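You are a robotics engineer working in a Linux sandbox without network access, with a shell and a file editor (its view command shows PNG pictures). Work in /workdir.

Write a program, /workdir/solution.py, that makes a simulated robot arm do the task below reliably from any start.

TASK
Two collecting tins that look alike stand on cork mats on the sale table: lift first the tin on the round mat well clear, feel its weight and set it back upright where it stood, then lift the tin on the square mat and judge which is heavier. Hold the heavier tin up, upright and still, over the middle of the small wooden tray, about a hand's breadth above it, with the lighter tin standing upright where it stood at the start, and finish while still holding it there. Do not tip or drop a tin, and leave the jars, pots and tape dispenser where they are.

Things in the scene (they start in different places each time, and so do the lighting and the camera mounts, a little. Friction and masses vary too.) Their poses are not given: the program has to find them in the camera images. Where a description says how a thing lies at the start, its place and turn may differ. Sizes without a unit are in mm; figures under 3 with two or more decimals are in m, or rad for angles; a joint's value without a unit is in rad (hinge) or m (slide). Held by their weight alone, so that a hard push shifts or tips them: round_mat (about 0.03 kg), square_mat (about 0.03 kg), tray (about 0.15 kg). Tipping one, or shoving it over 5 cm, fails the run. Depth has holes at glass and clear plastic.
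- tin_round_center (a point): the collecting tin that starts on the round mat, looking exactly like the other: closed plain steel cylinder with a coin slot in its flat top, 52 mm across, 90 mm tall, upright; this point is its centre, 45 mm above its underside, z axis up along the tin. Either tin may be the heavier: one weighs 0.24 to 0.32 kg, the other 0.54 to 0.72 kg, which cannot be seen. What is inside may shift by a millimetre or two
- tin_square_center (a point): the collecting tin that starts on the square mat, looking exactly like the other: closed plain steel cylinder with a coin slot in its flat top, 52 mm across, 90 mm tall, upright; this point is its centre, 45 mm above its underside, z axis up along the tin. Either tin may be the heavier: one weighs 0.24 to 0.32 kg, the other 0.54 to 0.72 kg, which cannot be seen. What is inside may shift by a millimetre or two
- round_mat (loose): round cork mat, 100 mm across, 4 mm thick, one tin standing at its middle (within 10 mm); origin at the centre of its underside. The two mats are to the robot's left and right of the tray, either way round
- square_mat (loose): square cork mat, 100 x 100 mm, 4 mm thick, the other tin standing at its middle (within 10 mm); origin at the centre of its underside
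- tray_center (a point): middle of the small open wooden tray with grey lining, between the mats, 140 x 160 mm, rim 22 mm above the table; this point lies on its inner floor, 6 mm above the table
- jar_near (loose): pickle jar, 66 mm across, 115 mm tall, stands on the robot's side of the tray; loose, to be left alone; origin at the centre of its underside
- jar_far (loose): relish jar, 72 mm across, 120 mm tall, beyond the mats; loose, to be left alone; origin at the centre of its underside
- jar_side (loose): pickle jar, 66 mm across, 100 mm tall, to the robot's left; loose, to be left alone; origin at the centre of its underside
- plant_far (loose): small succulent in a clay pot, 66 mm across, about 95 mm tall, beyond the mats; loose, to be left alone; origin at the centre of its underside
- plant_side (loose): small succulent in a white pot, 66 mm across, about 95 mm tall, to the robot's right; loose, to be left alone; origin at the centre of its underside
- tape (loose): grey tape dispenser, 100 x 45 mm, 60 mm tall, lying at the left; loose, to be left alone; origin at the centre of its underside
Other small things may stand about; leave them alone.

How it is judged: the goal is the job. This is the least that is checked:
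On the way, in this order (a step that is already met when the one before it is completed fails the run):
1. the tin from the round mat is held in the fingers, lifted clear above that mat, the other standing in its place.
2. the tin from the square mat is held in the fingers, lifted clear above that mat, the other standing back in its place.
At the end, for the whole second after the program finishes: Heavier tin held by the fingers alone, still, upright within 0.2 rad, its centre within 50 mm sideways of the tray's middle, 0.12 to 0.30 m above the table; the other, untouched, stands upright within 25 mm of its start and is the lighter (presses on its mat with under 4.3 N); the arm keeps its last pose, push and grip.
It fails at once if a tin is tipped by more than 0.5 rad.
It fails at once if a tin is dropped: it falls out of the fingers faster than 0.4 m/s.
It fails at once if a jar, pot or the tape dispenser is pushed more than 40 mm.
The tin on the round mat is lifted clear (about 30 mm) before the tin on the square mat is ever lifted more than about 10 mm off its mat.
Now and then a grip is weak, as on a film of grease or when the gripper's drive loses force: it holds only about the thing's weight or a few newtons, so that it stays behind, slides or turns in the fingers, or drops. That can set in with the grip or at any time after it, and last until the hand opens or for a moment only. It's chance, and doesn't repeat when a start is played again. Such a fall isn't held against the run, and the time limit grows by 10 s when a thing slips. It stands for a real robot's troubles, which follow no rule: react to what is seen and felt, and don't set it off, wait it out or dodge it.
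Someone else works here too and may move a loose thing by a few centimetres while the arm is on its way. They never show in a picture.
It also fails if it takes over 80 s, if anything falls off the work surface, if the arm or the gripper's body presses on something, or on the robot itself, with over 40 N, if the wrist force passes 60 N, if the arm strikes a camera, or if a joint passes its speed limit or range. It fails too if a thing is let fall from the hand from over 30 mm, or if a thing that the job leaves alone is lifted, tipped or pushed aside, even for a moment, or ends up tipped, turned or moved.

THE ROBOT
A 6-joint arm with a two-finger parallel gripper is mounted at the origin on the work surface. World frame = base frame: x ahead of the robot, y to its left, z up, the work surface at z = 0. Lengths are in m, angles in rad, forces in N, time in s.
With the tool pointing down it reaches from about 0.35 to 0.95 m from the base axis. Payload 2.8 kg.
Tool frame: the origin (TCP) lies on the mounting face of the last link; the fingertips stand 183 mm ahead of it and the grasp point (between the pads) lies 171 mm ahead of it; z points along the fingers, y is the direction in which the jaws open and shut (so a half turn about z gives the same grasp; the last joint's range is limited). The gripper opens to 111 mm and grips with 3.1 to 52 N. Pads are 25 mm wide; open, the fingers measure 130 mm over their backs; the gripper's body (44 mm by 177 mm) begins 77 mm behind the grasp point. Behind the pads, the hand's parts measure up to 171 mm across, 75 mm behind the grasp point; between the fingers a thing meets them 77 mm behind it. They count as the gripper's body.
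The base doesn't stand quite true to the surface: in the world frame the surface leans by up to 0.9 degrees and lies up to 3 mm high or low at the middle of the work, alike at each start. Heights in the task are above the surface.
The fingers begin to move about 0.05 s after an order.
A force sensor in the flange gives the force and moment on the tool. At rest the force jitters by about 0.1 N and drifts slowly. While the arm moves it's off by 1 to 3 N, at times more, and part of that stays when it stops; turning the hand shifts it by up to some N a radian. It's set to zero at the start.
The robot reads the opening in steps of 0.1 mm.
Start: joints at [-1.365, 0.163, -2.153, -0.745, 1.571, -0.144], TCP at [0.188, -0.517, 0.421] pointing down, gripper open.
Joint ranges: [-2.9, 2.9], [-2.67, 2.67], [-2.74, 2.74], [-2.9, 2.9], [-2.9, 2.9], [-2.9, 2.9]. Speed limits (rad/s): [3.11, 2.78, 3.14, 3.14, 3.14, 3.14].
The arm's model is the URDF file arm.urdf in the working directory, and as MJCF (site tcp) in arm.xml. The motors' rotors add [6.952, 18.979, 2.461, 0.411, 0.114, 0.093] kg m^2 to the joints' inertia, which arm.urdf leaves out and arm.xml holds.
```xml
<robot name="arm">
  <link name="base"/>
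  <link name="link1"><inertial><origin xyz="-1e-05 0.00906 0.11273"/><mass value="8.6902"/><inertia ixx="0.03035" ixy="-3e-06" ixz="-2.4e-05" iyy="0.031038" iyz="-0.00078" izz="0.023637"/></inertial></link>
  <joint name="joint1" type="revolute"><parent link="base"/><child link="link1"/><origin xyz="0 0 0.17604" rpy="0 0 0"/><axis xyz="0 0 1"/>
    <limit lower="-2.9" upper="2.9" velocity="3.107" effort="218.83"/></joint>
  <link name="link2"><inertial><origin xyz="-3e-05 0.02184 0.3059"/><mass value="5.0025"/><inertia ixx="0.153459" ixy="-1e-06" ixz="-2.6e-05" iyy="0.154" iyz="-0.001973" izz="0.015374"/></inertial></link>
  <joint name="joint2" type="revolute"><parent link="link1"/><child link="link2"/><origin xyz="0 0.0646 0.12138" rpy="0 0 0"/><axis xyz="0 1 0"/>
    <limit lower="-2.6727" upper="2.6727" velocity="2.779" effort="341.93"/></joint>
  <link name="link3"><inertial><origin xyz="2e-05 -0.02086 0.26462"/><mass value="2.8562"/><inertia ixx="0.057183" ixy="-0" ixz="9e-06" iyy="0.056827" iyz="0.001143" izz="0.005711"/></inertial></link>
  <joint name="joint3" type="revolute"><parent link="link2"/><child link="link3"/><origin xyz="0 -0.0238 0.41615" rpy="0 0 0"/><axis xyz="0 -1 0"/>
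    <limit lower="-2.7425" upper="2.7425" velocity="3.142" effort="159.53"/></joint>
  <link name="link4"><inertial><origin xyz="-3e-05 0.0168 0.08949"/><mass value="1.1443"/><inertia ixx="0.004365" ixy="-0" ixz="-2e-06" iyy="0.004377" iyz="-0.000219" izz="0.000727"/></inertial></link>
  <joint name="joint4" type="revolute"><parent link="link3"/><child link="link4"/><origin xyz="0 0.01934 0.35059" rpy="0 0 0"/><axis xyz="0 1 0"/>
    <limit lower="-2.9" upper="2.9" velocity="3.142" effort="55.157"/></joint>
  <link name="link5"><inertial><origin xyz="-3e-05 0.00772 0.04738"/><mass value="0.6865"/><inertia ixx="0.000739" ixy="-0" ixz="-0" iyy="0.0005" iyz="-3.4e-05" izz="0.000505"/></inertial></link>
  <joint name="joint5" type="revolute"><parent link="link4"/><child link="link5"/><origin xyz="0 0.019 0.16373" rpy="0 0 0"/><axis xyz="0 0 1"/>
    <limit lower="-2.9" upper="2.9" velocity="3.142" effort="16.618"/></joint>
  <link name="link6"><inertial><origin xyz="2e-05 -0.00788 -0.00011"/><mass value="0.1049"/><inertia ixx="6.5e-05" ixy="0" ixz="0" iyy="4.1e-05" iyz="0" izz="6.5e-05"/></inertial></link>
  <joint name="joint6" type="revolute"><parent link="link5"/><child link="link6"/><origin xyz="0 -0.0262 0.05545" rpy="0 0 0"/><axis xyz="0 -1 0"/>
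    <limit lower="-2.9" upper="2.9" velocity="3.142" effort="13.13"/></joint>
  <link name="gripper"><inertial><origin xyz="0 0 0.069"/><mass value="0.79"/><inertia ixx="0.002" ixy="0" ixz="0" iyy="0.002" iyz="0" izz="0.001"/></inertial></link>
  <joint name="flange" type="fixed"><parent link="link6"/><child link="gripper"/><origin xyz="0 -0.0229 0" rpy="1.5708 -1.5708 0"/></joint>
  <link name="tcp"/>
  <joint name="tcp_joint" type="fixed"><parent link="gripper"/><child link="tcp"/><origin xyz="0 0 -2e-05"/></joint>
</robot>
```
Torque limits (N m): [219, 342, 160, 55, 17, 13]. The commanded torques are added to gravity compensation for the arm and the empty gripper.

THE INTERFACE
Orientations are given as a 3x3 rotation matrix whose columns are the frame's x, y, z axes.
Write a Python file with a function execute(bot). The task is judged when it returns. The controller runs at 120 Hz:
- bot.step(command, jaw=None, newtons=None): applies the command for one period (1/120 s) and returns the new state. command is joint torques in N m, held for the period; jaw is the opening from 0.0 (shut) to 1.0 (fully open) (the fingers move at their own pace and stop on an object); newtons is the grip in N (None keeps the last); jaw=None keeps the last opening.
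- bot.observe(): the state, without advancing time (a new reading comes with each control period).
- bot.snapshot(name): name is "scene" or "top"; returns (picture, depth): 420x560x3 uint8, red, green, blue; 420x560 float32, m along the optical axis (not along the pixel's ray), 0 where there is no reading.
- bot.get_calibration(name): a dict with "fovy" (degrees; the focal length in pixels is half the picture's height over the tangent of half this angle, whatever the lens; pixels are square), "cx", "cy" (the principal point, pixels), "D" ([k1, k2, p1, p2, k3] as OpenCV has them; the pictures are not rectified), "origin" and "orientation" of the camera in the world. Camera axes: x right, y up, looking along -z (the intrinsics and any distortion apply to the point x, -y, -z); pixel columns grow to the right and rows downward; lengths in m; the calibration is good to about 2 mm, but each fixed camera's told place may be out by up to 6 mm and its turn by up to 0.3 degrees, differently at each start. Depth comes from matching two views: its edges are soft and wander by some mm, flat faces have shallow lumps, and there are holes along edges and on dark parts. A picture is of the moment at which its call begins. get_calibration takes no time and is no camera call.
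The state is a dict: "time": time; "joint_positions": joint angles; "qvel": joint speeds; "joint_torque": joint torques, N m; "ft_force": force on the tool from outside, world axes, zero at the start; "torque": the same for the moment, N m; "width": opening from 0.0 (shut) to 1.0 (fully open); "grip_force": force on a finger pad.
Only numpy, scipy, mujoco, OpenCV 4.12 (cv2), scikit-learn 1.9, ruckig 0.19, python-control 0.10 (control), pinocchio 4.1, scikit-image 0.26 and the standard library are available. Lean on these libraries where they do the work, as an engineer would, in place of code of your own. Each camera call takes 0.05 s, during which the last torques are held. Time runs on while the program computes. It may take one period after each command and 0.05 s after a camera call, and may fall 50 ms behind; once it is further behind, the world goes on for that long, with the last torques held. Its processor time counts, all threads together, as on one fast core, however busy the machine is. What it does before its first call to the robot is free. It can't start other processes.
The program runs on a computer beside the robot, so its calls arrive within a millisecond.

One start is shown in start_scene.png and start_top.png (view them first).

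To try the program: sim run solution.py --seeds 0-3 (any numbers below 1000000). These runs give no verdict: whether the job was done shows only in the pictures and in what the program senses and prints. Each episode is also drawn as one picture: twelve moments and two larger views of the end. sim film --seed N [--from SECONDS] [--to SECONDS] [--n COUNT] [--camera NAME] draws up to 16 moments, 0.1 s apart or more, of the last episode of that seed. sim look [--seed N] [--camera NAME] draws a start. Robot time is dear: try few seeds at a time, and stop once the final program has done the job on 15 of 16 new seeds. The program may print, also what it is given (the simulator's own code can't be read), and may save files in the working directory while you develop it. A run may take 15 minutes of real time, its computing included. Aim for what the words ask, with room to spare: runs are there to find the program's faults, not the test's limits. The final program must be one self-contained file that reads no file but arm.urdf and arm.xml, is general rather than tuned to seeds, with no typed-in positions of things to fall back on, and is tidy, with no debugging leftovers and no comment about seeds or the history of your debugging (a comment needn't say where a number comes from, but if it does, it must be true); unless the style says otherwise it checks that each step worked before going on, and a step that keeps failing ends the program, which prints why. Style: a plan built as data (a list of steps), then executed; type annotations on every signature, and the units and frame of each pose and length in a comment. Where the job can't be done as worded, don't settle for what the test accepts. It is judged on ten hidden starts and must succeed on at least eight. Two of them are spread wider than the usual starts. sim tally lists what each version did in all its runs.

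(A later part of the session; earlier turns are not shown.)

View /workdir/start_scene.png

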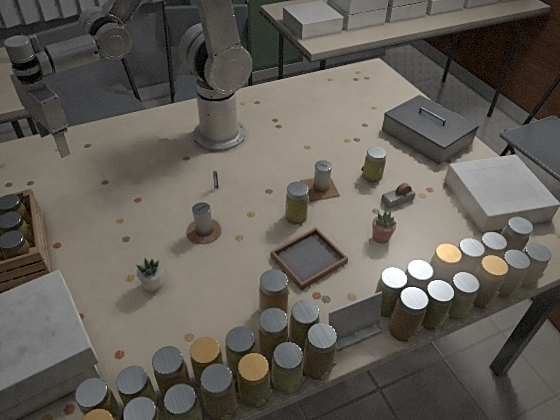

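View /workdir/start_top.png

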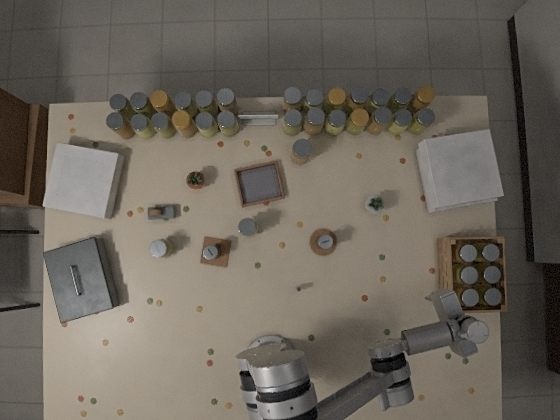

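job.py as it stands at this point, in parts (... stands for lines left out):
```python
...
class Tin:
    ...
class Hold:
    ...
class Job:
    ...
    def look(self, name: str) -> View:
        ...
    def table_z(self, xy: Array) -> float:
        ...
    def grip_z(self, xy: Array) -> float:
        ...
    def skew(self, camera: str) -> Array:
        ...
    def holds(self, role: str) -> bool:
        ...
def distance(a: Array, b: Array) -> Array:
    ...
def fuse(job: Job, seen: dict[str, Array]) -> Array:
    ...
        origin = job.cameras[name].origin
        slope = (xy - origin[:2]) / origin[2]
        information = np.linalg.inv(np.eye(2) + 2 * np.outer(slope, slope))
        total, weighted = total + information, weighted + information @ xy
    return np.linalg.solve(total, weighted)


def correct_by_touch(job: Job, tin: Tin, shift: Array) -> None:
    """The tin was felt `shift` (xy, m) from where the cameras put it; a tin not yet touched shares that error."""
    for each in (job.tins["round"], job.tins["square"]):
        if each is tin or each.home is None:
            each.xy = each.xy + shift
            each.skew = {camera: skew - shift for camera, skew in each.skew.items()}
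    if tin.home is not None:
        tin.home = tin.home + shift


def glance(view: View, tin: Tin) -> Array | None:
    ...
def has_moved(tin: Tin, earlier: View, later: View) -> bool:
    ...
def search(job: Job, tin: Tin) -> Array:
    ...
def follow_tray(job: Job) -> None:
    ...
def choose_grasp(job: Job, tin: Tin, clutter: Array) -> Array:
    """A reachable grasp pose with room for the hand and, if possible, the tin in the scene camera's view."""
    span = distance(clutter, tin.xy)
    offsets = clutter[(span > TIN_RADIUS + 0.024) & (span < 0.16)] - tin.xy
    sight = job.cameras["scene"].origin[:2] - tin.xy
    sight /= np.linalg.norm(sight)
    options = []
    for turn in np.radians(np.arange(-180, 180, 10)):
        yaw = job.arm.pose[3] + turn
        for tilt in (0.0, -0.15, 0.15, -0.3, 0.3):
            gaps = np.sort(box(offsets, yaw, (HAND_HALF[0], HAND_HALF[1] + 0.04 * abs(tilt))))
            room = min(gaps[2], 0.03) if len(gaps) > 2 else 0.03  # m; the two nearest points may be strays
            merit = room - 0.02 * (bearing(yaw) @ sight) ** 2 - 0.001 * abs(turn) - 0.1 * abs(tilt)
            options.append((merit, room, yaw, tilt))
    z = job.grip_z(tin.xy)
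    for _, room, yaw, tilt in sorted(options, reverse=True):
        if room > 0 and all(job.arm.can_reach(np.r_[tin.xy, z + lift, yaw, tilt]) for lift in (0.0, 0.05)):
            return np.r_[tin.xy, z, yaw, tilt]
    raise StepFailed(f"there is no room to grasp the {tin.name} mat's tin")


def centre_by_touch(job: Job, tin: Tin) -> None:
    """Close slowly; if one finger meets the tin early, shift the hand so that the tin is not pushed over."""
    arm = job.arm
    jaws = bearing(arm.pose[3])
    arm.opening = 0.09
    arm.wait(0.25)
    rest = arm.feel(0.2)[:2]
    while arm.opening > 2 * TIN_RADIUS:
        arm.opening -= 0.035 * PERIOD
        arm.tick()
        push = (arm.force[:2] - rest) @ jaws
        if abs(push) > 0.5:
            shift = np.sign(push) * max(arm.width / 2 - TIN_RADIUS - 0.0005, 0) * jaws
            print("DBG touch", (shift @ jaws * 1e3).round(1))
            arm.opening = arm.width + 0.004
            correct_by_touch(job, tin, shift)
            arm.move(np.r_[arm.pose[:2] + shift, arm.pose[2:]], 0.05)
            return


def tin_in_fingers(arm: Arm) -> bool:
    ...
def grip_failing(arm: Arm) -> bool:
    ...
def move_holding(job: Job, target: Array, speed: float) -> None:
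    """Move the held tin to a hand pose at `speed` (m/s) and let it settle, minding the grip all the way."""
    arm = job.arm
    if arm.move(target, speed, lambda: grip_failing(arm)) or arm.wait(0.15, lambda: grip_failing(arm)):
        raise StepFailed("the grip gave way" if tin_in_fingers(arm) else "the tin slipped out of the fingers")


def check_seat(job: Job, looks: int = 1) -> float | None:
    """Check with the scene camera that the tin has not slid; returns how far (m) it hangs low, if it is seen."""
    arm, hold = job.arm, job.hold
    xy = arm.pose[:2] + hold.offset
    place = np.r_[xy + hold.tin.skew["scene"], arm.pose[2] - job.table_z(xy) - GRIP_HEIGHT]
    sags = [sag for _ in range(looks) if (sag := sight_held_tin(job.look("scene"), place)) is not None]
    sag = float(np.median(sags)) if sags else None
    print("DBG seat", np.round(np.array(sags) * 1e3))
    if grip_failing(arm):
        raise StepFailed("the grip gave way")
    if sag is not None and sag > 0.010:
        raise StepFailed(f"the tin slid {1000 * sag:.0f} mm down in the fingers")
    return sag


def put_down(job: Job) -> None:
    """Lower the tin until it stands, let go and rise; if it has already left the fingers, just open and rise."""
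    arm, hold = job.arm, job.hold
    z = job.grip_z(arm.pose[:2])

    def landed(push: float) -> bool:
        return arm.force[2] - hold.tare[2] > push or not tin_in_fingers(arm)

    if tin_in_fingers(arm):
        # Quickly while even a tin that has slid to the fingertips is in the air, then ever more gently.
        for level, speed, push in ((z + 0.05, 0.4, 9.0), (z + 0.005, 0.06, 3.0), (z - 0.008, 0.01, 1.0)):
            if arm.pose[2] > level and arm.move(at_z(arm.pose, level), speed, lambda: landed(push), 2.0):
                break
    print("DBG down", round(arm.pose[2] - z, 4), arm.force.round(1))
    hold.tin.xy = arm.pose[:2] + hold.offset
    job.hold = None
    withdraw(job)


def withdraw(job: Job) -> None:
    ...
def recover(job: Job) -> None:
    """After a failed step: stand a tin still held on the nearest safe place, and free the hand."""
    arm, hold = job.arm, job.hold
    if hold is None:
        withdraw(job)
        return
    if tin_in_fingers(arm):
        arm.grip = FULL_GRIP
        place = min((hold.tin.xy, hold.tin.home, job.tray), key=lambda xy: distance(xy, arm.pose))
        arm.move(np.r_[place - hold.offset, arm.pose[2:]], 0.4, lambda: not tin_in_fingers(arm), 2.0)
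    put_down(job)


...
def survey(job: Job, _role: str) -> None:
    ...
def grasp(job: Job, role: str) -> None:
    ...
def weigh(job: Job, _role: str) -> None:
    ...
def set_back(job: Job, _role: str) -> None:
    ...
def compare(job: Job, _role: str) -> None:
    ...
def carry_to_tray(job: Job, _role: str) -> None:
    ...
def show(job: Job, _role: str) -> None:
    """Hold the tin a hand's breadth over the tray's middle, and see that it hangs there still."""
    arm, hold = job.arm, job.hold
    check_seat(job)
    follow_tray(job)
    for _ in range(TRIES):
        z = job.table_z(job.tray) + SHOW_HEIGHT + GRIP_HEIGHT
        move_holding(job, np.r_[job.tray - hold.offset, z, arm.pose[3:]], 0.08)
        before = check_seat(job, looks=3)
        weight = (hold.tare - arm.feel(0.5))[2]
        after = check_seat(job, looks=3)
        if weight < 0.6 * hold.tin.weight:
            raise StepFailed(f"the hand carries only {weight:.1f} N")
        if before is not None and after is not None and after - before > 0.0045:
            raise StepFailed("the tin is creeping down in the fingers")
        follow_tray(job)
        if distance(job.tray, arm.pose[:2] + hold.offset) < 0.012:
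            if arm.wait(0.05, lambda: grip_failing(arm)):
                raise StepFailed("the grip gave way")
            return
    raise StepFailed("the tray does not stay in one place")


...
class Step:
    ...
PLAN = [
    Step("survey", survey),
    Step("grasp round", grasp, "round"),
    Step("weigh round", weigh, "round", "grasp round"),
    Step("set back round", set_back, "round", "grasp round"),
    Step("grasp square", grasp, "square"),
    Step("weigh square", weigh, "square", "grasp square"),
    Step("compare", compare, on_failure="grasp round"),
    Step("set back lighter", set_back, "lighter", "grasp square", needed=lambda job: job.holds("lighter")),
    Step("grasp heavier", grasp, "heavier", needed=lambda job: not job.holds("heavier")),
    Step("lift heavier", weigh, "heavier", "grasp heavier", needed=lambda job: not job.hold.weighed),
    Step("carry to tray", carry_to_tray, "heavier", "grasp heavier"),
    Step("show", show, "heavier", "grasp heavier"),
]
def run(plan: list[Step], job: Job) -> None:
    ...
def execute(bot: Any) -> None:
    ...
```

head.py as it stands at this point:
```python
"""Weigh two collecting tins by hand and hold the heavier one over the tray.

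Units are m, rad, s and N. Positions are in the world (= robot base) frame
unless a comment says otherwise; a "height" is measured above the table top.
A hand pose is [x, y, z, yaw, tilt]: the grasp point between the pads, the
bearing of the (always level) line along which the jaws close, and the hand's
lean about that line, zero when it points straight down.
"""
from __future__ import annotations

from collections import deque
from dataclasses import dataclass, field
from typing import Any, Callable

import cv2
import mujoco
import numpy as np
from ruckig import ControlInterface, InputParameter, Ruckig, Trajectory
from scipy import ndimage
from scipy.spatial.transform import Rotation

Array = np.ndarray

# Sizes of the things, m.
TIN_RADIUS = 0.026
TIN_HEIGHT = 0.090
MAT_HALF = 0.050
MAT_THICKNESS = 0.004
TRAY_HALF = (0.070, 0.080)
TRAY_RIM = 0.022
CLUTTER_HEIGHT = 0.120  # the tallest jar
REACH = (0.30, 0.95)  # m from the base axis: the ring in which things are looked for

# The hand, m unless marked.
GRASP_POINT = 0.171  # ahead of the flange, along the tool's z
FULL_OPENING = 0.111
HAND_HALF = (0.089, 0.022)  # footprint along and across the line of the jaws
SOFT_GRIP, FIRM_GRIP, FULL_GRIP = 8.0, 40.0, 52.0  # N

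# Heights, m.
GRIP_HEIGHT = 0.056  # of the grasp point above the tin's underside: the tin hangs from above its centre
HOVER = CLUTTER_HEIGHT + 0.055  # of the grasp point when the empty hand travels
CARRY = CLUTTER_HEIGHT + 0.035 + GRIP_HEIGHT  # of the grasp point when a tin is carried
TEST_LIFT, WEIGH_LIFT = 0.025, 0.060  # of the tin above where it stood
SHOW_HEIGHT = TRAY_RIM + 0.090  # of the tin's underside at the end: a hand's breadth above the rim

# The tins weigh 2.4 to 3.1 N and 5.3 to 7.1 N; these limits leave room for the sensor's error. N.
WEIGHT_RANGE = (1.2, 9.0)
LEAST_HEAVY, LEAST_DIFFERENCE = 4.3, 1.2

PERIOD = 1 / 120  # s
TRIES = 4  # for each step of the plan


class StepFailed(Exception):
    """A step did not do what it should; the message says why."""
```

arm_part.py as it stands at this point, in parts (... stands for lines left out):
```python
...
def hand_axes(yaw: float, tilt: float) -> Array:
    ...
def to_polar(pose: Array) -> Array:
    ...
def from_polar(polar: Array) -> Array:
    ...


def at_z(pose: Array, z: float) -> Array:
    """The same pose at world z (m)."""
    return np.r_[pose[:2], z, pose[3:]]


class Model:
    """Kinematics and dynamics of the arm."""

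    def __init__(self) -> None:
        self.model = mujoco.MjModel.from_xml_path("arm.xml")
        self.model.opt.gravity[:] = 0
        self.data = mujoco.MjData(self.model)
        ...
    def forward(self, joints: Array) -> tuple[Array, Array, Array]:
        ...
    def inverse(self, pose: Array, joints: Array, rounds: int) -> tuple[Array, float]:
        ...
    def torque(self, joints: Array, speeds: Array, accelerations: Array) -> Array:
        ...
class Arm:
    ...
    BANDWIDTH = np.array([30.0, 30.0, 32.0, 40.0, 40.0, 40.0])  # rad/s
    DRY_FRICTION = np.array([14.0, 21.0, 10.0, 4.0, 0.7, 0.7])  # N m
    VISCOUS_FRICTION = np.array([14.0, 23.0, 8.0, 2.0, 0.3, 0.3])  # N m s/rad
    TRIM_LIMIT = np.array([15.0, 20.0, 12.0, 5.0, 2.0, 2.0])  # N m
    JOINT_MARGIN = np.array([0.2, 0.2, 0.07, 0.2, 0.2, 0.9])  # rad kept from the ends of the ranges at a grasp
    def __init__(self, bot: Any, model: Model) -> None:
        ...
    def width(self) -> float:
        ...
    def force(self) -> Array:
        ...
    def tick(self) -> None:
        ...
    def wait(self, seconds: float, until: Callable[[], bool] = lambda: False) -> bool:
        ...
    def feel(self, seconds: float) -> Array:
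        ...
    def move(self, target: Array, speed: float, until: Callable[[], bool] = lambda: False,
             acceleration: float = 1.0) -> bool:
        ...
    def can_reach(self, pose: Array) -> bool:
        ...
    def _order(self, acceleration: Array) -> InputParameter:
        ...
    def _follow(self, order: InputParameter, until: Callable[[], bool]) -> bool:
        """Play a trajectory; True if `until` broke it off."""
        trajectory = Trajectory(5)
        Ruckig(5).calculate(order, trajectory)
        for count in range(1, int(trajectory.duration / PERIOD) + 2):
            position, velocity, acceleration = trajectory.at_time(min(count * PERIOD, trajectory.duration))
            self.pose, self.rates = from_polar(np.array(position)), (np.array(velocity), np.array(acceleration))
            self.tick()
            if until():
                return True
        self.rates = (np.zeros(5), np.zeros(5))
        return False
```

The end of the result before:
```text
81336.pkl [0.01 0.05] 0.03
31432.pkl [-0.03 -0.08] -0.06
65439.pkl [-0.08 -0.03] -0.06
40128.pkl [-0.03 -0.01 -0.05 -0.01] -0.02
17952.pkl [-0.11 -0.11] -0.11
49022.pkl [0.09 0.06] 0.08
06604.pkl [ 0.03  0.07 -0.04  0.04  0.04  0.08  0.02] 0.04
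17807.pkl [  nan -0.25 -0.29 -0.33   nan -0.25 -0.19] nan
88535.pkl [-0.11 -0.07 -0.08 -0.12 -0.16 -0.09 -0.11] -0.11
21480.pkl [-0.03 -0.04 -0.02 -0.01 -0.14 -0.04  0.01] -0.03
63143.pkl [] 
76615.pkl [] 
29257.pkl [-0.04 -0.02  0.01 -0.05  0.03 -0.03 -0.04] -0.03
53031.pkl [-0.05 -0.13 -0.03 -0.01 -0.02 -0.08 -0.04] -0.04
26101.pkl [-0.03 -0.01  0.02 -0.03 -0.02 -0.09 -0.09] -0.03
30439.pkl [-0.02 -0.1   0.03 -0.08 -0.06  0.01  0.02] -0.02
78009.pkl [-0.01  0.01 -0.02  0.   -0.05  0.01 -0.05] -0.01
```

```bash
cd /workdir; cat > t5.py <<'E'
import pickle,glob,sys
exec(open('head.py').read()+open('vision.py').read()+open('lean.py').read())
tiles=[]
for f in glob.glob('data/r*88535.pkl')+glob.glob('data/r*49022.pkl')+glob.glob('data/r*53031.pkl'):
    d=pickle.load(open(f,'rb'));cam=None;L=d['log'];out=[]
    for t,n,(im,dp),pose in d['snaps']:
        if n!='scene':continue
        if cam is None: cam=Camera(d['cal'][n],dp);continue
        i=min(np.searchsorted(L[:,0],t),len(L)-1);held=L[i,26]==0
        h=pose[2]-.056-cam.table_z(pose[:2]) if held else .004
        v=View(cam,im,dp);r,s=match_tin(v,level_places(np.r_[pose[:2],h],.03,.004))
        l=sight_lean(v,r);out.append('%s%.2f'%('H' if held else 's',np.nan if l is None else l))
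    print(f[-9:],' '.join(out))
    x=fit_outline(v,level_places(r,.012,.001));p0=cam.project(x[:2],h+.05)[0].astype(int);o=cv2.resize(im[p0[1]-35:p0[1]+35,p0[0]-30:p0[0]+30,::-1],None,fx=8,fy=8,interpolation=cv2.INTER_CUBIC)
    for hh in(h,h+.09):
        for p in cam.project(x[:2]+.026*bearing(np.linspace(0,6.28,24)),hh)[0]: cv2.circle(o,tuple(((p-p0+[30.5,35.5])*8-.5).round().astype(int).tolist()),1,(0,255,0),-1)
    tiles.append(o)
cv2.imwrite('a.png',np.hstack(tiles))
E
python t5.py
```

View /workdir/a.png

```text
88535.pkl s0.01 s-0.10 H0.04 H0.06 s-0.05 s0.04 s0.09 H-0.13 H-0.02 H0.05 H-0.02 H-0.06 H-0.06 H-0.11 H-0.07 H-0.08 H-0.12 H-0.16 H-0.09 H-0.11
49022.pkl s-0.02 s-0.02 H0.02 H-0.05 s0.01 s0.02 s0.03 H0.02 H-0.05 s0.00 s0.05 s0.03 H0.07 H0.04 H0.18 H-0.09 H0.09 H0.06
53031.pkl s-0.02 s-0.14 H-0.07 H0.11 s-0.09 s-0.06 H-0.14 H0.05 s-0.05 s0.10 s0.07 H0.07 H0.03 s0.02 s-0.11 s-0.05 H-0.09 H0.05 H-0.05 H0.02 s-0.09 s-0.09 H-0.10 H0.03 H-0.02 H-0.03 H-0.01 H-0.05 H-0.05 H-0.13 H-0.03 H-0.01 H-0.02 H-0.08 H-0.04
```

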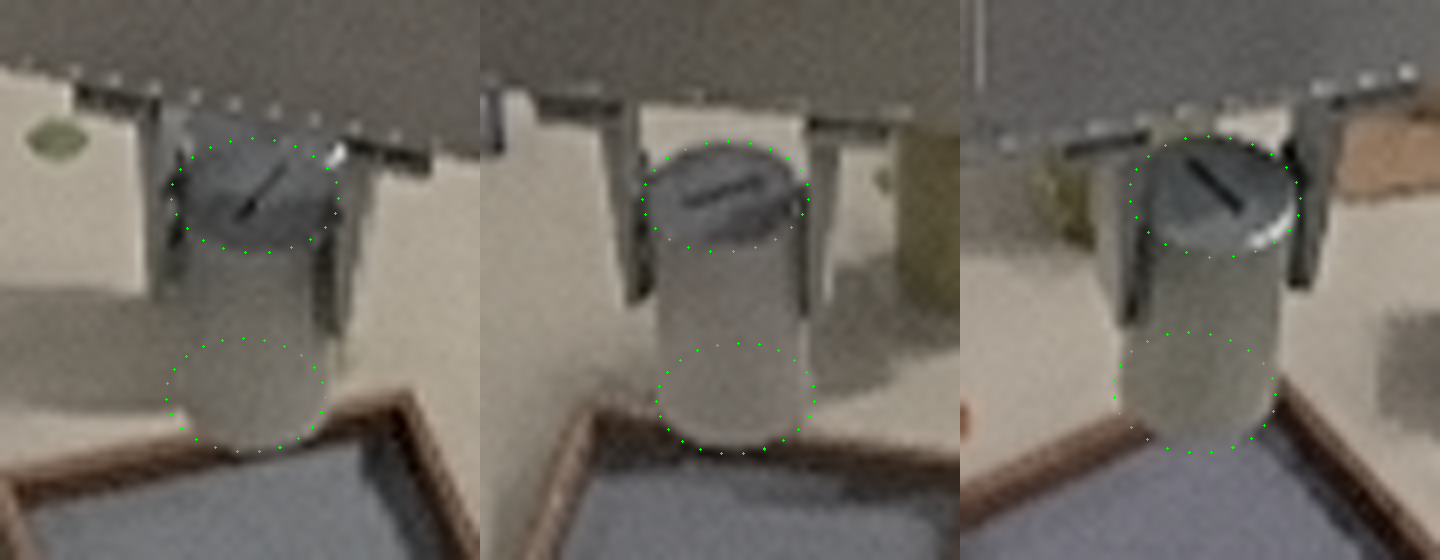

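```bash
cd /workdir; python - <<'E'
s=open('vision.py').read()
s=s.replace("def box(",open('lean.py').read()+"def box(")
open('vision.py','w').write(s)
s=open('job.py').read()
s=s.replace('''def check_seat(''','''def held_place(job: Job) -> Array:
    """Where the scene camera should show the held tin's underside: [x, y, height], m."""
    xy = job.arm.pose[:2] + job.hold.offset
    return np.r_[xy + job.hold.tin.skew["scene"], job.arm.pose[2] - job.table_z(xy) - GRIP_HEIGHT]


def check_seat(''')
s=s.replace('''    arm, hold = job.arm, job.hold
    xy = arm.pose[:2] + hold.offset
    place = np.r_[xy + hold.tin.skew["scene"], arm.pose[2] - job.table_z(xy) - GRIP_HEIGHT]
''','''    place = held_place(job)
''').replace('''    if grip_failing(arm):
        raise StepFailed("the grip gave way")
    if sag''','''    if grip_failing(job.arm):
        raise StepFailed("the grip gave way")
    if sag''')
s=s.replace('''def put_down(''','''def check_upright(job: Job) -> None:
    """Check that the tin has not swung about the line of the jaws, unless a finger hides it from the scene camera."""
    place = held_place(job)
    if abs(bearing(job.arm.pose[3]) @ line_of_sight(job, place[:2])) < 0.6:
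        leans = [lean for _ in range(5) if (lean := sight_lean(job.look("scene"), place)) is not None]
        print("DBG lean", np.round(leans, 2))
        if len(leans) >= 3 and abs(np.median(leans)) > 0.18:
            raise StepFailed("the tin has swung in the fingers")


def put_down(''')
s=s.replace('''def correct_by_touch(''','''def line_of_sight(job: Job, xy: Array) -> Array:
    """Level unit vector from a place (xy, m) towards the scene camera."""
    towards = job.cameras["scene"].origin[:2] - xy
    return towards / np.linalg.norm(towards)


def correct_by_touch(''').replace('''    sight = job.cameras["scene"].origin[:2] - tin.xy
    sight /= np.linalg.norm(sight)
''','''    sight = line_of_sight(job, tin.xy)
''')
s=s.replace('''        weight = (hold.tare - arm.feel(0.5))[2]
''','''        check_upright(job)
        weight = (hold.tare - arm.feel(0.3))[2]
''')
a=s.index("    if tin_in_fingers(arm):\n        # Quickly");b=s.index('    print("DBG down"')
s=s[:a]+'''    # Quickly while even a tin that has slid to the fingertips is in the air, then ever more gently: m, m/s, N.
    for level, speed, push in ((z + 0.05, 0.4, 9.0), (z + 0.005, 0.06, 3.0), (z - 0.008, 0.01, 1.0)):
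        if not tin_in_fingers(arm):
            break
        if arm.pose[2] > level and arm.move(at_z(arm.pose, level), speed, lambda: landed(push), 2.0):
            if arm.feel(0.08)[2] - hold.tare[2] > -1.0:  # at rest too, the weight is off the fingers
                break
'''+s[b:]
open('job.py','w').write(s)
E
cat > build.sh <<'E'
cat head.py vision.py arm_part.py job.py | grep -v 'print("DBG' > solution.py
E
sh build.sh; awk 'length>120' solution.py; python -m pyflakes solution.py; wc -l solution.py
python - <<'E'
from solution import *
rng=np.random.default_rng(0);bad=0
for i in range(200000):
    o=InputParameter(5);p=np.r_[rng.uniform(.35,.8),rng.uniform(-1,1),rng.uniform(.05,.25),rng.uniform(-3,0),0]
    d=rng.normal(size=5)*np.array([.1,.5,.05,.5,.1])*rng.choice([0,1e-15,1e-9,1e-5,1e-3,1],5)
    a=rng.choice([1,2])*np.array([1,1/p[0],1,3,2]);s=rng.choice([.01,.06,.2,.45])
    o.current_position=p;o.target_position=p+d;o.max_velocity=[s,s/p[0],s,1.4,.6];o.max_acceleration=a;o.max_jerk=10*a[2]*a
    t=Trajectory(5)
    try:
        r=Ruckig(5).calculate(o,t)
        if int(r)<0 or abs(np.array(t.at_time(t.duration)[0])-p-d).max()>1e-6: bad+=1
    except Exception as e:
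        bad+=1
        if bad<3: print(str(e)[:80],d)
print(bad)
E
sim run solution.py --seeds 100-107
```

```text
933 solution.py
0
seed 100: stopped at 22.43 s: the program stopped with an error, or used up its computing time (22.43 s, 0.08 s of it while the program computed)
  peaks (forces smoothed over 0.04 s; joint_speed as a share of its limit): {'wrist_N': 9.17, 'joint_speed': 0.39}
  printed:
    Traceback (most recent call last):
      File "/workdir/solution.py", line 933, in execute
        run(PLAN, Job(bot, arm, aside=arm.pose.copy()))
        ~~~^^^^^^^^^^^^^^^^^^^^^^^^^^^^^^^^^^^^^^^^^^^^
      File "/workdir/solution.py", line 916, in run
        step.action(job, step.role)
        ~~~~~~~~~~~^^^^^^^^^^^^^^^^
      File "/workdir/solution.py", line 828, in set_back
        put_down(job)
        ~~~~~~~~^^^^^
      File "/workdir/solution.py", line 699, in put_down
        if arm.pose[2] > level and arm.move(at_z(arm.pose, level), speed, lambda: landed(push), 2.0):
                                   ~~~~~~~~^^^^^^^^^^^^^^^^^^^^^^^^^^^^^^^^^^^^^^^^^^^^^^^^^^^^^^^^^
      File "/workdir/solution.py", line 441, in move
        if not self._follow(order, until):
               ~~~~~~~~~~~~^^^^^^^^^^^^^^
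      File "/workdir/solution.py", line 468, in _follow
        Ruckig(5).calculate(order, trajectory)
        ~~~~~~~~~~~~~~~~~~~^^^^^^^^^^^^^^^^^^^
    ruckig.RuckigError: 
    [ruckig] error in step 1, dof: 2 input: 
    inp.current_position = [0.5252422262195795, -0.4328226446716985, 0.1189317524317842, -2.268199984560514, 0]
    inp.current_velocity = [0, 0, 0, 0, 0]
    inp.current_acceleration = [0, 0, 0, 0, 0]
    inp.target_position = [0.5252422262195795, -0.4328226446716985, 0.1089317524317842, -2.268199984560514, 0]
    inp.target_velocity = [0, 0, 0, 0, 0]
    inp.target_acceleration = [0, 0, 0, 0, 0]
    inp.max_velocity = [0.4, 0.7615533939054978, 0.4, 1.4, 0.6]
    inp.max_acceleration = [2, 3.807766969527489, 2, 6, 4]
    inp.max_jerk = [40, 76.15533939054978, 40, 120, 80]
    inp.max_position = [inf, inf, inf, inf, inf]
    inp.min_position = [-inf, -inf, -inf, -inf, -inf]
    
    round mat's tin at [0.502 0.209], square mat's at [ 0.478 -0.225], tray at [0.601 0.046]
    the round mat's tin weighs 6.2 N
    the square mat's tin weighs 3.1 N
    the round mat's tin is the heavier
seed 101: ran (26.18 s, 0.08 s of it while the program computed)
  peaks (forces smoothed over 0.04 s; joint_speed as a share of its limit): {'wrist_N': 12.25, 'joint_speed': 0.32}
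  printed:
    round mat's tin at [ 0.438 -0.319], square mat's at [0.568 0.139], tray at [ 0.661 -0.054]
    the round mat's tin weighs 3.2 N
    the square mat's tin weighs 7.9 N
    the square mat's tin is the heavier
    done at 24.9 s: holding the square mat's tin over the tray
seed 102: ran (28.32 s, 0.07 s of it while the program computed)
  peaks (forces smoothed over 0.04 s; joint_speed as a share of its limit): {'wrist_N': 7.16, 'joint_speed': 0.34}; upsets: ['tray was moved 26 mm at 1.7 s']
  printed:
    round mat's tin at [0.387 0.374], square mat's at [ 0.395 -0.161], tray at [0.552 0.043]
    the round mat's tin weighs 3.3 N
    the square mat's tin weighs 6.1 N
    the square mat's tin is the heavier
    done at 27.0 s: holding the square mat's tin over the tray
seed 103: stopped at 20.62 s: the program stopped with an error, or used up its computing time (20.62 s, 0.08 s of it while the program computed)
  peaks (forces smoothed over 0.04 s; joint_speed as a share of its limit): {'wrist_N': 10.36, 'joint_speed': 0.3}; upsets: ['tray was moved 18 mm at 2.6 s']
  printed:
    Traceback (most recent call last):
      File "/workdir/solution.py", line 933, in execute
        run(PLAN, Job(bot, arm, aside=arm.pose.copy()))
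        ~~~^^^^^^^^^^^^^^^^^^^^^^^^^^^^^^^^^^^^^^^^^^^^
      File "/workdir/solution.py", line 916, in run
        step.action(job, step.role)
        ~~~~~~~~~~~^^^^^^^^^^^^^^^^
      File "/workdir/solution.py", line 828, in set_back
        put_down(job)
        ~~~~~~~~^^^^^
      File "/workdir/solution.py", line 699, in put_down
        if arm.pose[2] > level and arm.move(at_z(arm.pose, level), speed, lambda: landed(push), 2.0):
                                   ~~~~~~~~^^^^^^^^^^^^^^^^^^^^^^^^^^^^^^^^^^^^^^^^^^^^^^^^^^^^^^^^^
      File "/workdir/solution.py", line 441, in move
        if not self._follow(order, until):
               ~~~~~~~~~~~~^^^^^^^^^^^^^^
      File "/workdir/solution.py", line 468, in _follow
        Ruckig(5).calculate(order, trajectory)
        ~~~~~~~~~~~~~~~~~~~^^^^^^^^^^^^^^^^^^^
    ruckig.RuckigError: 
    [ruckig] error in step 1, dof: 2 input: 
    inp.current_position = [0.4910651544063535, 0.2638470494774533, 0.1198022477120058, -2.093669465445456, 0]
    inp.current_velocity = [0, 0, 0, 0, 0]
    inp.current_acceleration = [0, 0, 0, 0, 0]
    inp.target_position = [0.4910651544063535, 0.2638470494774533, 0.1098022477120058, -2.093669465445456, 0]
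    inp.target_velocity = [0, 0, 0, 0, 0]
    inp.target_acceleration = [0, 0, 0, 0, 0]
    inp.max_velocity = [0.4, 0.81455586170344, 0.4, 1.4, 0.6]
    inp.max_acceleration = [2, 4.072779308517199, 2, 6, 4]
    inp.max_jerk = [40, 81.45558617034398, 40, 120, 80]
    inp.max_position = [inf, inf, inf, inf, inf]
    inp.min_position = [-inf, -inf, -inf, -inf, -inf]
    
    round mat's tin at [ 0.601 -0.229], square mat's at [0.475 0.131], tray at [ 0.639 -0.011]
    the round mat's tin weighs 7.3 N
    the square mat's tin weighs 3.2 N
    the round mat's tin is the heavier
seed 104: ran (39.68 s, 0.07 s of it while the program computed)
  peaks (forces smoothed over 0.04 s; joint_speed as a share of its limit): {'wrist_N': 12.36, 'joint_speed': 0.32}
  printed:
    round mat's tin at [0.655 0.219], square mat's at [ 0.559 -0.266], tray at [0.532 0.04 ]
    the round mat's tin weighs 7.3 N
    the square mat's tin weighs 3.4 N
    the round mat's tin is the heavier
    the round mat's tin weighs 6.9 N
    done at 38.4 s: holding the round mat's tin over the tray
seed 105: ran (40.89 s, 0.07 s of it while the program computed)
  peaks (forces smoothed over 0.04 s; joint_speed as a share of its limit): {'wrist_N': 8.15, 'joint_speed': 0.36}; upsets: ['tray was moved 29 mm at 2.2 s']
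  printed:
    round mat's tin at [0.528 0.317], square mat's at [ 0.674 -0.244], tray at [0.631 0.116]
    10.7 s, step 'weigh round' failed: the tin sits 9 mm off the middle of the pads
    the round mat's tin weighs 2.8 N
    the square mat's tin weighs 7.3 N
    the square mat's tin is the heavier
    done at 39.6 s: holding the square mat's tin over the tray
seed 106: ran (27.36 s, 0.07 s of it while the program computed)
  peaks (forces smoothed over 0.04 s; joint_speed as a share of its limit): {'wrist_N': 7.84, 'joint_speed': 0.31}
  printed:
    round mat's tin at [ 0.554 -0.182], square mat's at [0.495 0.326], tray at [ 0.588 -0.021]
    the round mat's tin weighs 3.0 N
    the square mat's tin weighs 7.0 N
    the square mat's tin is the heavier
    done at 26.1 s: holding the square mat's tin over the tray
seed 107: ran (39.5 s, 0.07 s of it while the program computed)
  peaks (forces smoothed over 0.04 s; joint_speed as a share of its limit): {'wrist_N': 8.19, 'joint_speed': 0.35}
  printed:
    round mat's tin at [0.549 0.267], square mat's at [ 0.511 -0.201], tray at [0.55  0.071]
    the round mat's tin weighs 6.6 N
    the square mat's tin weighs 3.0 N
    the round mat's tin is the heavier
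    the round mat's tin weighs 6.6 N
    done at 38.2 s: holding the round mat's tin over the tray
seed 100 drawn, picture: /workdir/pics/film_37_100.png
seed 101 drawn, picture: /workdir/pics/film_37_101.png
seed 102 drawn, picture: /workdir/pics/film_37_102.png
seed 103 drawn, picture: /workdir/pics/film_37_103.png
seed 104 drawn, picture: /workdir/pics/film_37_104.png
seed 105 drawn, picture: /workdir/pics/film_37_105.png
seed 106 drawn, picture: /workdir/pics/film_37_106.png
seed 107 drawn, picture: /workdir/pics/film_37_107.png
8 run
```

```bash
cd /workdir; python - <<'E'
s=open('head.py').read()
s=s.replace("Ruckig, Trajectory","Ruckig, RuckigError, Trajectory")
open('head.py','w').write(s)
s=open('arm_part.py').read()
s=s.replace('''        trajectory = Trajectory(5)
        Ruckig(5).calculate(order, trajectory)
''','''        trajectory = solve_trajectory(order)
''').replace('''class Model:''','''def solve_trajectory(order: InputParameter) -> Trajectory:
    """Ruckig's solution; it can fail right on the border between two profile types, so the jerk is eased if it does."""
    trajectory = Trajectory(order.degrees_of_freedom)
    for _ in range(5):
        try:
            Ruckig(order.degrees_of_freedom).calculate(order, trajectory)
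            return trajectory
        except RuckigError:
            order.max_jerk = [0.97 * jerk for jerk in order.max_jerk]
    raise StepFailed("no trajectory was found")


class Model:''')
open('arm_part.py','w').write(s)
E
sh build.sh; awk 'length>120' solution.py; python - <<'E'
from solution import *
rng=np.random.default_rng(0);worst=0
for i in range(100000):
    o=InputParameter(5);p=np.r_[rng.uniform(.35,.8),rng.uniform(-1,1),rng.uniform(.05,.25),rng.uniform(-3,0),0]
    d=np.r_[0,0,rng.choice([.01,.025,.035,.045,.013,.02,.005,.055])*rng.choice([-1,1]),rng.choice([0,0,np.radians(10)]),rng.choice([0,0,.15])]
    a=rng.choice([1,2])*np.array([1,1/p[0],1,3,2]);s=rng.choice([.01,.05,.06,.07,.2,.4,.45])
    o.current_position=p;o.target_position=p+d;o.max_velocity=[s,s/p[0],s,1.4,.6];o.max_acceleration=a;o.max_jerk=10*a[2]*a
    t=solve_trajectory(o);worst=max(worst,abs(np.array(t.at_time(t.duration)[0])-p-d).max())
print(worst)
E
sim run solution.py --seeds 100 | grep -v picture;  sim run solution.py --seeds 200-207 | grep -v picture
```

```bash
cd /workdir; sed -n '1,62p;470,760p' solution.py
```

```text
1.0824674490095276e-15
seed 100: ran (39.87 s, 0.07 s of it while the program computed)
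  peaks (forces smoothed over 0.04 s; joint_speed as a share of its limit): {'wrist_N': 9.18, 'joint_speed': 0.39}
  printed:
    round mat's tin at [0.502 0.209], square mat's at [ 0.478 -0.225], tray at [0.601 0.046]
    the round mat's tin weighs 6.2 N
    the square mat's tin weighs 3.2 N
    the round mat's tin is the heavier
    the round mat's tin weighs 5.6 N
    done at 38.6 s: holding the round mat's tin over the tray
1 run
seed 200: ran (41.63 s, 0.07 s of it while the program computed)
  peaks (forces smoothed over 0.04 s; joint_speed as a share of its limit): {'wrist_N': 8.34, 'joint_speed': 0.32}
  printed:
    round mat's tin at [0.522 0.339], square mat's at [ 0.428 -0.244], tray at [ 0.484 -0.071]
    the round mat's tin weighs 6.6 N
    the square mat's tin weighs 3.8 N
    the round mat's tin is the heavier
    the round mat's tin weighs 6.5 N
    done at 40.3 s: holding the round mat's tin over the tray
seed 201: ran (39.69 s, 0.07 s of it while the program computed)
  peaks (forces smoothed over 0.04 s; joint_speed as a share of its limit): {'wrist_N': 15.89, 'joint_speed': 0.32}
  printed:
    round mat's tin at [0.537 0.177], square mat's at [ 0.418 -0.35 ], tray at [ 0.647 -0.039]
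    the round mat's tin weighs 6.5 N
    the square mat's tin weighs 3.3 N
    the round mat's tin is the heavier
    the round mat's tin weighs 6.6 N
    done at 38.4 s: holding the round mat's tin over the tray
seed 202: ran (28.06 s, 0.07 s of it while the program computed)
  peaks (forces smoothed over 0.04 s; joint_speed as a share of its limit): {'wrist_N': 6.98, 'joint_speed': 0.33}
  printed:
    round mat's tin at [0.434 0.329], square mat's at [ 0.439 -0.184], tray at [0.546 0.027]
    the round mat's tin weighs 3.5 N
    the square mat's tin weighs 6.2 N
    the square mat's tin is the heavier
    done at 26.8 s: holding the square mat's tin over the tray
seed 203: ran (47.08 s, 0.07 s of it while the program computed)
  peaks (forces smoothed over 0.04 s; joint_speed as a share of its limit): {'wrist_N': 15.02, 'joint_speed': 0.39}; upsets: ['tray was moved 23 mm at 13.7 s']
  printed:
    round mat's tin at [0.461 0.218], square mat's at [ 0.442 -0.26 ], tray at [ 0.527 -0.068]
    the round mat's tin weighs 6.1 N
    the square mat's tin weighs 3.3 N
    the round mat's tin is the heavier
    32.1 s, step 'lift heavier' failed: the grip gave way
    the round mat's tin weighs 5.7 N
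    done at 45.8 s: holding the round mat's tin over the tray
seed 204: ran (40.8 s, 0.06 s of it while the program computed)
  peaks (forces smoothed over 0.04 s; joint_speed as a share of its limit): {'wrist_N': 8.98, 'joint_speed': 0.3}
  printed:
    round mat's tin at [0.536 0.244], square mat's at [ 0.432 -0.4  ], tray at [0.581 0.04 ]
    the round mat's tin weighs 7.4 N
    the square mat's tin weighs 2.8 N
    the round mat's tin is the heavier
    the round mat's tin weighs 7.4 N
    done at 39.5 s: holding the round mat's tin over the tray
seed 205: ran (39.91 s, 0.07 s of it while the program computed)
  peaks (forces smoothed over 0.04 s; joint_speed as a share of its limit): {'wrist_N': 8.43, 'joint_speed': 0.31}; upsets: ['tray was moved 21 mm at 2.0 s']
  printed:
    round mat's tin at [0.552 0.275], square mat's at [ 0.515 -0.206], tray at [0.626 0.027]
    the round mat's tin weighs 6.7 N
    the square mat's tin weighs 3.0 N
    the round mat's tin is the heavier
    the round mat's tin weighs 6.8 N
    done at 38.6 s: holding the round mat's tin over the tray
seed 206: ran (39.83 s, 0.08 s of it while the program computed)
  peaks (forces smoothed over 0.04 s; joint_speed as a share of its limit): {'wrist_N': 8.42, 'joint_speed': 0.28}; upsets: ['tray was moved 22 mm at 13.5 s']
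  printed:
    round mat's tin at [0.44  0.178], square mat's at [ 0.594 -0.338], tray at [ 0.575 -0.004]
    the round mat's tin weighs 6.8 N
    the square mat's tin weighs 3.5 N
    the round mat's tin is the heavier
    the round mat's tin weighs 6.9 N
    done at 38.5 s: holding the round mat's tin over the tray
seed 207: ran (28.92 s, 0.07 s of it while the program computed)
  peaks (forces smoothed over 0.04 s; joint_speed as a share of its limit): {'wrist_N': 11.63, 'joint_speed': 0.37}; upsets: ['tray was moved 16 mm at 1.7 s']
  printed:
    round mat's tin at [0.415 0.167], square mat's at [ 0.389 -0.356], tray at [0.596 0.062]
    the round mat's tin weighs 3.5 N
    the square mat's tin weighs 6.3 N
    the square mat's tin is the heavier
    done at 27.6 s: holding the square mat's tin over the tray
8 run
```

```text
"""Weigh two collecting tins by hand and hold the heavier one over the tray.

Units are m, rad, s and N. Positions are in the world (= robot base) frame
unless a comment says otherwise; a "height" is measured above the table top.
A hand pose is [x, y, z, yaw, tilt]: the grasp point between the pads, the
bearing of the (always level) line along which the jaws close, and the hand's
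lean about that line, zero when it points straight down.
"""
from __future__ import annotations

from collections import deque
from dataclasses import dataclass, field
from typing import Any, Callable

import cv2
import mujoco
import numpy as np
from ruckig import ControlInterface, InputParameter, Ruckig, RuckigError, Trajectory
from scipy import ndimage
from scipy.spatial.transform import Rotation

Array = np.ndarray

# Sizes of the things, m.
TIN_RADIUS = 0.026
TIN_HEIGHT = 0.090
MAT_HALF = 0.050
MAT_THICKNESS = 0.004
TRAY_HALF = (0.070, 0.080)
TRAY_RIM = 0.022
CLUTTER_HEIGHT = 0.120  # the tallest jar
REACH = (0.30, 0.95)  # m from the base axis: the ring in which things are looked for

# The hand, m unless marked.
GRASP_POINT = 0.171  # ahead of the flange, along the tool's z
FULL_OPENING = 0.111
HAND_HALF = (0.089, 0.022)  # footprint along and across the line of the jaws
SOFT_GRIP, FIRM_GRIP, FULL_GRIP = 8.0, 40.0, 52.0  # N

# Heights, m.
GRIP_HEIGHT = 0.056  # of the grasp point above the tin's underside: the tin hangs from above its centre
HOVER = CLUTTER_HEIGHT + 0.055  # of the grasp point when the empty hand travels
CARRY = CLUTTER_HEIGHT + 0.035 + GRIP_HEIGHT  # of the grasp point when a tin is carried
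TEST_LIFT, WEIGH_LIFT = 0.025, 0.060  # of the tin above where it stood
SHOW_HEIGHT = TRAY_RIM + 0.090  # of the tin's underside at the end: a hand's breadth above the rim

# The tins weigh 2.4 to 3.1 N and 5.3 to 7.1 N; these limits leave room for the sensor's error. N.
WEIGHT_RANGE = (1.2, 9.0)
LEAST_HEAVY, LEAST_DIFFERENCE = 4.3, 1.2

PERIOD = 1 / 120  # s
TRIES = 4  # for each step of the plan


class StepFailed(Exception):
    """A step did not do what it should; the message says why."""


# ---------------------------------------------------------------- seeing

def grid(half: float, pitch: float) -> Array:
    """Square grid of xy offsets about zero, m; shape (n, n, 2), first axis along x."""
        """A trajectory request that starts from the present reference, in polar form."""
        order = InputParameter(5)
        order.current_position = to_polar(self.pose)
        order.current_velocity, order.current_acceleration = self.rates
        order.max_acceleration, order.max_jerk = acceleration, 10 * acceleration[2] * acceleration
        return order

    def _follow(self, order: InputParameter, until: Callable[[], bool]) -> bool:
        """Play a trajectory; True if `until` broke it off."""
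        trajectory = solve_trajectory(order)
        for count in range(1, int(trajectory.duration / PERIOD) + 2):
            position, velocity, acceleration = trajectory.at_time(min(count * PERIOD, trajectory.duration))
            self.pose, self.rates = from_polar(np.array(position)), (np.array(velocity), np.array(acceleration))
            self.tick()
            if until():
                return True
        self.rates = (np.zeros(5), np.zeros(5))
        return False


# ---------------------------------------------------------------- what the steps share

@dataclass
class Tin:
    """What is known of one tin."""
    name: str
    xy: Array  # where it stands or was picked up, m
    skew: dict[str, Array]  # for each camera: where it shows the tin less where the tin is, xy, m
    home: Array | None = None  # where it stood when first gripped, xy, m
    weight: float = 0.0  # N


@dataclass
class Hold:
    """A tin in the fingers."""
    tin: Tin
    tare: Array  # force (N) and moment (N m) on the open hand just before the grip, world axes
    offset: Array  # of the tin's axis from the grasp point, xy, m
    weighed: bool = False


@dataclass
class Job:
    """The robot, and what has been found out so far."""
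    bot: Any
    arm: Arm
    aside: Array  # a hand pose from which the arm hides nothing
    cameras: dict[str, Camera] = field(default_factory=dict)
    tins: dict[str, Tin] = field(default_factory=dict)  # by role: "round", "square", later "heavier", "lighter"
    tray: Array | None = None  # its middle, xy, m
    clutter: Array | None = None  # points on the things to be left alone, xy, m
    hold: Hold | None = None

    def look(self, name: str) -> View:
        """A fresh view from the named camera; the arm must be at rest."""
        picture, depth = self.bot.snapshot(name)
        if name not in self.cameras:
            self.cameras[name] = Camera(self.bot.get_calibration(name), depth)
        view = View(self.cameras[name], picture, depth)
        self.arm.state = self.bot.observe()
        self.arm.tick()
        return view

    def table_z(self, xy: Array) -> float:
        """World z (m) of the table top at xy (m)."""
        return float(np.mean([camera.table_z(xy) for camera in self.cameras.values()]))

    def grip_z(self, xy: Array) -> float:
        """World z (m) of the grasp point on a tin that stands at xy (m)."""
        return self.table_z(xy) + MAT_THICKNESS + GRIP_HEIGHT

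    def skew(self, camera: str) -> Array:
        """The camera's mean error over the work area, xy, m."""
        return (self.tins["round"].skew[camera] + self.tins["square"].skew[camera]) / 2

    def holds(self, role: str) -> bool:
        """Whether the tin with that role is in the fingers."""
        return self.hold is not None and self.hold.tin is self.tins[role]


def distance(a: Array, b: Array) -> Array:
    """Level distance (m) between places, or between many places and one."""
    return np.linalg.norm(a[..., :2] - b[..., :2], axis=-1)


def fuse(job: Job, seen: dict[str, Array]) -> Array:
    """One place (xy, m) from the cameras' places; a slanting camera counts less along its line of sight."""
    total, weighted = np.zeros((2, 2)), np.zeros(2)
    for name, xy in seen.items():
        origin = job.cameras[name].origin
        slope = (xy - origin[:2]) / origin[2]
        information = np.linalg.inv(np.eye(2) + 2 * np.outer(slope, slope))
        total, weighted = total + information, weighted + information @ xy
    return np.linalg.solve(total, weighted)


def line_of_sight(job: Job, xy: Array) -> Array:
    """Level unit vector from a place (xy, m) towards the scene camera."""
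    towards = job.cameras["scene"].origin[:2] - xy
    return towards / np.linalg.norm(towards)


def correct_by_touch(job: Job, tin: Tin, shift: Array) -> None:
    """The tin was felt `shift` (xy, m) from where the cameras put it; a tin not yet touched shares that error."""
    for each in (job.tins["round"], job.tins["square"]):
        if each is tin or each.home is None:
            each.xy = each.xy + shift
            each.skew = {camera: skew - shift for camera, skew in each.skew.items()}
    if tin.home is not None:
        tin.home = tin.home + shift


def glance(view: View, tin: Tin) -> Array | None:
    """Where (xy, m) the tin stands now, if this scene view shows it near its last place."""
    seen = sight_standing_tin(view, tin.xy + tin.skew["scene"], 0.06)
    return None if seen is None else seen - tin.skew["scene"]


def has_moved(tin: Tin, earlier: View, later: View) -> bool:
    """Whether two scene views show the tin in different places; by depth alone, as the hand may hide its outline."""
    places = level_places(np.append(tin.xy + tin.skew["scene"], MAT_THICKNESS), 0.06, 0.004)
    (was, was_score), (now, now_score) = match_tin(earlier, places), match_tin(later, places)
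    return min(was_score, now_score) > 0.3 and distance(was, now) > 0.012


def search(job: Job, tin: Tin) -> Array:
    """Take the arm out of the way and find where (xy, m) the tin stands in the view from above."""
    job.arm.move(job.aside, 0.5)
    job.arm.wait(0.15)
    view = job.look("top")
    other = job.tins["square" if tin.name == "round" else "round"]
    for rough in sorted(tin_high_things(view), key=lambda xy: distance(xy, tin.xy)):
        if distance(rough, other.xy) > 0.07 and (distance(job.clutter, rough) < TIN_RADIUS).sum() < 4:
            if (seen := sight_standing_tin(view, rough, 0.02)) is not None:
                return seen - tin.skew["top"]
    raise StepFailed(f"the {tin.name} mat's tin is not to be seen standing anywhere")


def follow_tray(job: Job) -> None:
    """Update the tray's place, if the scene camera sees enough of it."""
    xy, score = match_tray(job.look("scene"), job.tray + job.skew("scene"), 0.08)
    if score > 0.55:
        job.tray = xy - job.skew("scene")


def choose_grasp(job: Job, tin: Tin, clutter: Array) -> Array:
    """A reachable grasp pose with room for the hand and, if possible, the tin in the scene camera's view."""
    span = distance(clutter, tin.xy)
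    offsets = clutter[(span > TIN_RADIUS + 0.024) & (span < 0.16)] - tin.xy
    sight = line_of_sight(job, tin.xy)
    options = []
    for turn in np.radians(np.arange(-180, 180, 10)):
        yaw = job.arm.pose[3] + turn
        for tilt in (0.0, -0.15, 0.15, -0.3, 0.3):
            gaps = np.sort(box(offsets, yaw, (HAND_HALF[0], HAND_HALF[1] + 0.04 * abs(tilt))))
            room = min(gaps[2], 0.03) if len(gaps) > 2 else 0.03  # m; the two nearest points may be strays
            merit = room - 0.02 * (bearing(yaw) @ sight) ** 2 - 0.001 * abs(turn) - 0.1 * abs(tilt)
            options.append((merit, room, yaw, tilt))
    z = job.grip_z(tin.xy)
    for _, room, yaw, tilt in sorted(options, reverse=True):
        if room > 0 and all(job.arm.can_reach(np.r_[tin.xy, z + lift, yaw, tilt]) for lift in (0.0, 0.05)):
            return np.r_[tin.xy, z, yaw, tilt]
    raise StepFailed(f"there is no room to grasp the {tin.name} mat's tin")


def centre_by_touch(job: Job, tin: Tin) -> None:
    """Close slowly; if one finger meets the tin early, shift the hand so that the tin is not pushed over."""
    arm = job.arm
    jaws = bearing(arm.pose[3])
    arm.opening = 0.09
    arm.wait(0.25)
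    rest = arm.feel(0.2)[:2]
    while arm.opening > 2 * TIN_RADIUS:
        arm.opening -= 0.035 * PERIOD
        arm.tick()
        push = (arm.force[:2] - rest) @ jaws
        if abs(push) > 0.5:
            shift = np.sign(push) * max(arm.width / 2 - TIN_RADIUS - 0.0005, 0) * jaws
            arm.opening = arm.width + 0.004
            correct_by_touch(job, tin, shift)
            arm.move(np.r_[arm.pose[:2] + shift, arm.pose[2:]], 0.05)
            return


def tin_in_fingers(arm: Arm) -> bool:
    """Whether the jaws stand at a tin's width."""
    return abs(arm.width - 2 * TIN_RADIUS) < 0.005


def grip_failing(arm: Arm) -> bool:
    """Whether the fingers have lost the tin or most of their force."""
    return not tin_in_fingers(arm) or max(arm.pad_forces) < 0.3 * FIRM_GRIP


def move_holding(job: Job, target: Array, speed: float) -> None:
    """Move the held tin to a hand pose at `speed` (m/s) and let it settle, minding the grip all the way."""
    arm = job.arm
    if arm.move(target, speed, lambda: grip_failing(arm)) or arm.wait(0.15, lambda: grip_failing(arm)):
        raise StepFailed("the grip gave way" if tin_in_fingers(arm) else "the tin slipped out of the fingers")


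def held_place(job: Job) -> Array:
    """Where the scene camera should show the held tin's underside: [x, y, height], m."""
    xy = job.arm.pose[:2] + job.hold.offset
    return np.r_[xy + job.hold.tin.skew["scene"], job.arm.pose[2] - job.table_z(xy) - GRIP_HEIGHT]


def check_seat(job: Job, looks: int = 1) -> float | None:
    """Check with the scene camera that the tin has not slid; returns how far (m) it hangs low, if it is seen."""
    place = held_place(job)
    sags = [sag for _ in range(looks) if (sag := sight_held_tin(job.look("scene"), place)) is not None]
    sag = float(np.median(sags)) if sags else None
    if grip_failing(job.arm):
        raise StepFailed("the grip gave way")
    if sag is not None and sag > 0.010:
        raise StepFailed(f"the tin slid {1000 * sag:.0f} mm down in the fingers")
    return sag


def check_upright(job: Job) -> None:
    """Check that the tin has not swung about the line of the jaws, unless a finger hides it from the scene camera."""
    place = held_place(job)
    if abs(bearing(job.arm.pose[3]) @ line_of_sight(job, place[:2])) < 0.6:
        leans = [lean for _ in range(5) if (lean := sight_lean(job.look("scene"), place)) is not None]
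        if len(leans) >= 3 and abs(np.median(leans)) > 0.18:
            raise StepFailed("the tin has swung in the fingers")


def put_down(job: Job) -> None:
    """Lower the tin until it stands, let go and rise; if it has already left the fingers, just open and rise."""
    arm, hold = job.arm, job.hold
    z = job.grip_z(arm.pose[:2])

    def landed(push: float) -> bool:
        return arm.force[2] - hold.tare[2] > push or not tin_in_fingers(arm)

    # Quickly while even a tin that has slid to the fingertips is in the air, then ever more gently: m, m/s, N.
    for level, speed, push in ((z + 0.05, 0.4, 9.0), (z + 0.005, 0.06, 3.0), (z - 0.008, 0.01, 1.0)):
        if not tin_in_fingers(arm):
            break
        if arm.pose[2] > level and arm.move(at_z(arm.pose, level), speed, lambda: landed(push), 2.0):
            if arm.feel(0.08)[2] - hold.tare[2] > -1.0:  # at rest too, the weight is off the fingers
                break
    hold.tin.xy = arm.pose[:2] + hold.offset
    job.hold = None
    withdraw(job)


def withdraw(job: Job) -> None:
    """Open the hand and take it straight up, clear of everything."""
    arm = job.arm
    arm.opening, arm.grip = FULL_OPENING, SOFT_GRIP
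    arm.wait(1.5, lambda: arm.width > 0.9 * FULL_OPENING)
    arm.move(at_z(arm.pose, max(arm.pose[2], HOVER)), 0.2)
    arm.wait(0.1)


def recover(job: Job) -> None:
    """After a failed step: stand a tin still held on the nearest safe place, and free the hand."""
    arm, hold = job.arm, job.hold
    if hold is None:
        withdraw(job)
        return
    if tin_in_fingers(arm):
        arm.grip = FULL_GRIP
        place = min((hold.tin.xy, hold.tin.home, job.tray), key=lambda xy: distance(xy, arm.pose))
        arm.move(np.r_[place - hold.offset, arm.pose[2:]], 0.4, lambda: not tin_in_fingers(arm), 2.0)
    put_down(job)


# ---------------------------------------------------------------- the steps

def survey(job: Job, _role: str) -> None:
    """Find both tins, tell their mats apart, and find the tray and the things to keep clear of."""
    views = {name: job.look(name) for name in ("top", "scene")}
    found = []
    for rough in tin_high_things(views["top"]):
        if has_cork_around(views["top"], rough):
            seen = {name: xy for name, view in views.items()
                    if (xy := sight_standing_tin(view, rough, 0.04)) is not None}
            if "top" in seen:
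                found.append((seen, mat_scores(views["top"], seen["top"])))
    found = sorted(found, key=lambda item: -max(item[1]))[:2]
    if len(found) < 2 or max(found[1][1]) < 0.45:
        raise StepFailed("two tins on cork mats were not found")
    roundness = [scores[0] - scores[1] for _, scores in found]
    if abs(roundness[0] - roundness[1]) < 0.1:
        raise StepFailed("the round mat cannot be told from the square one")
    job.clutter = standing_points(views["top"])
    for name, index in zip(("square", "round"), np.argsort(roundness)):
        seen = found[index][0]
```

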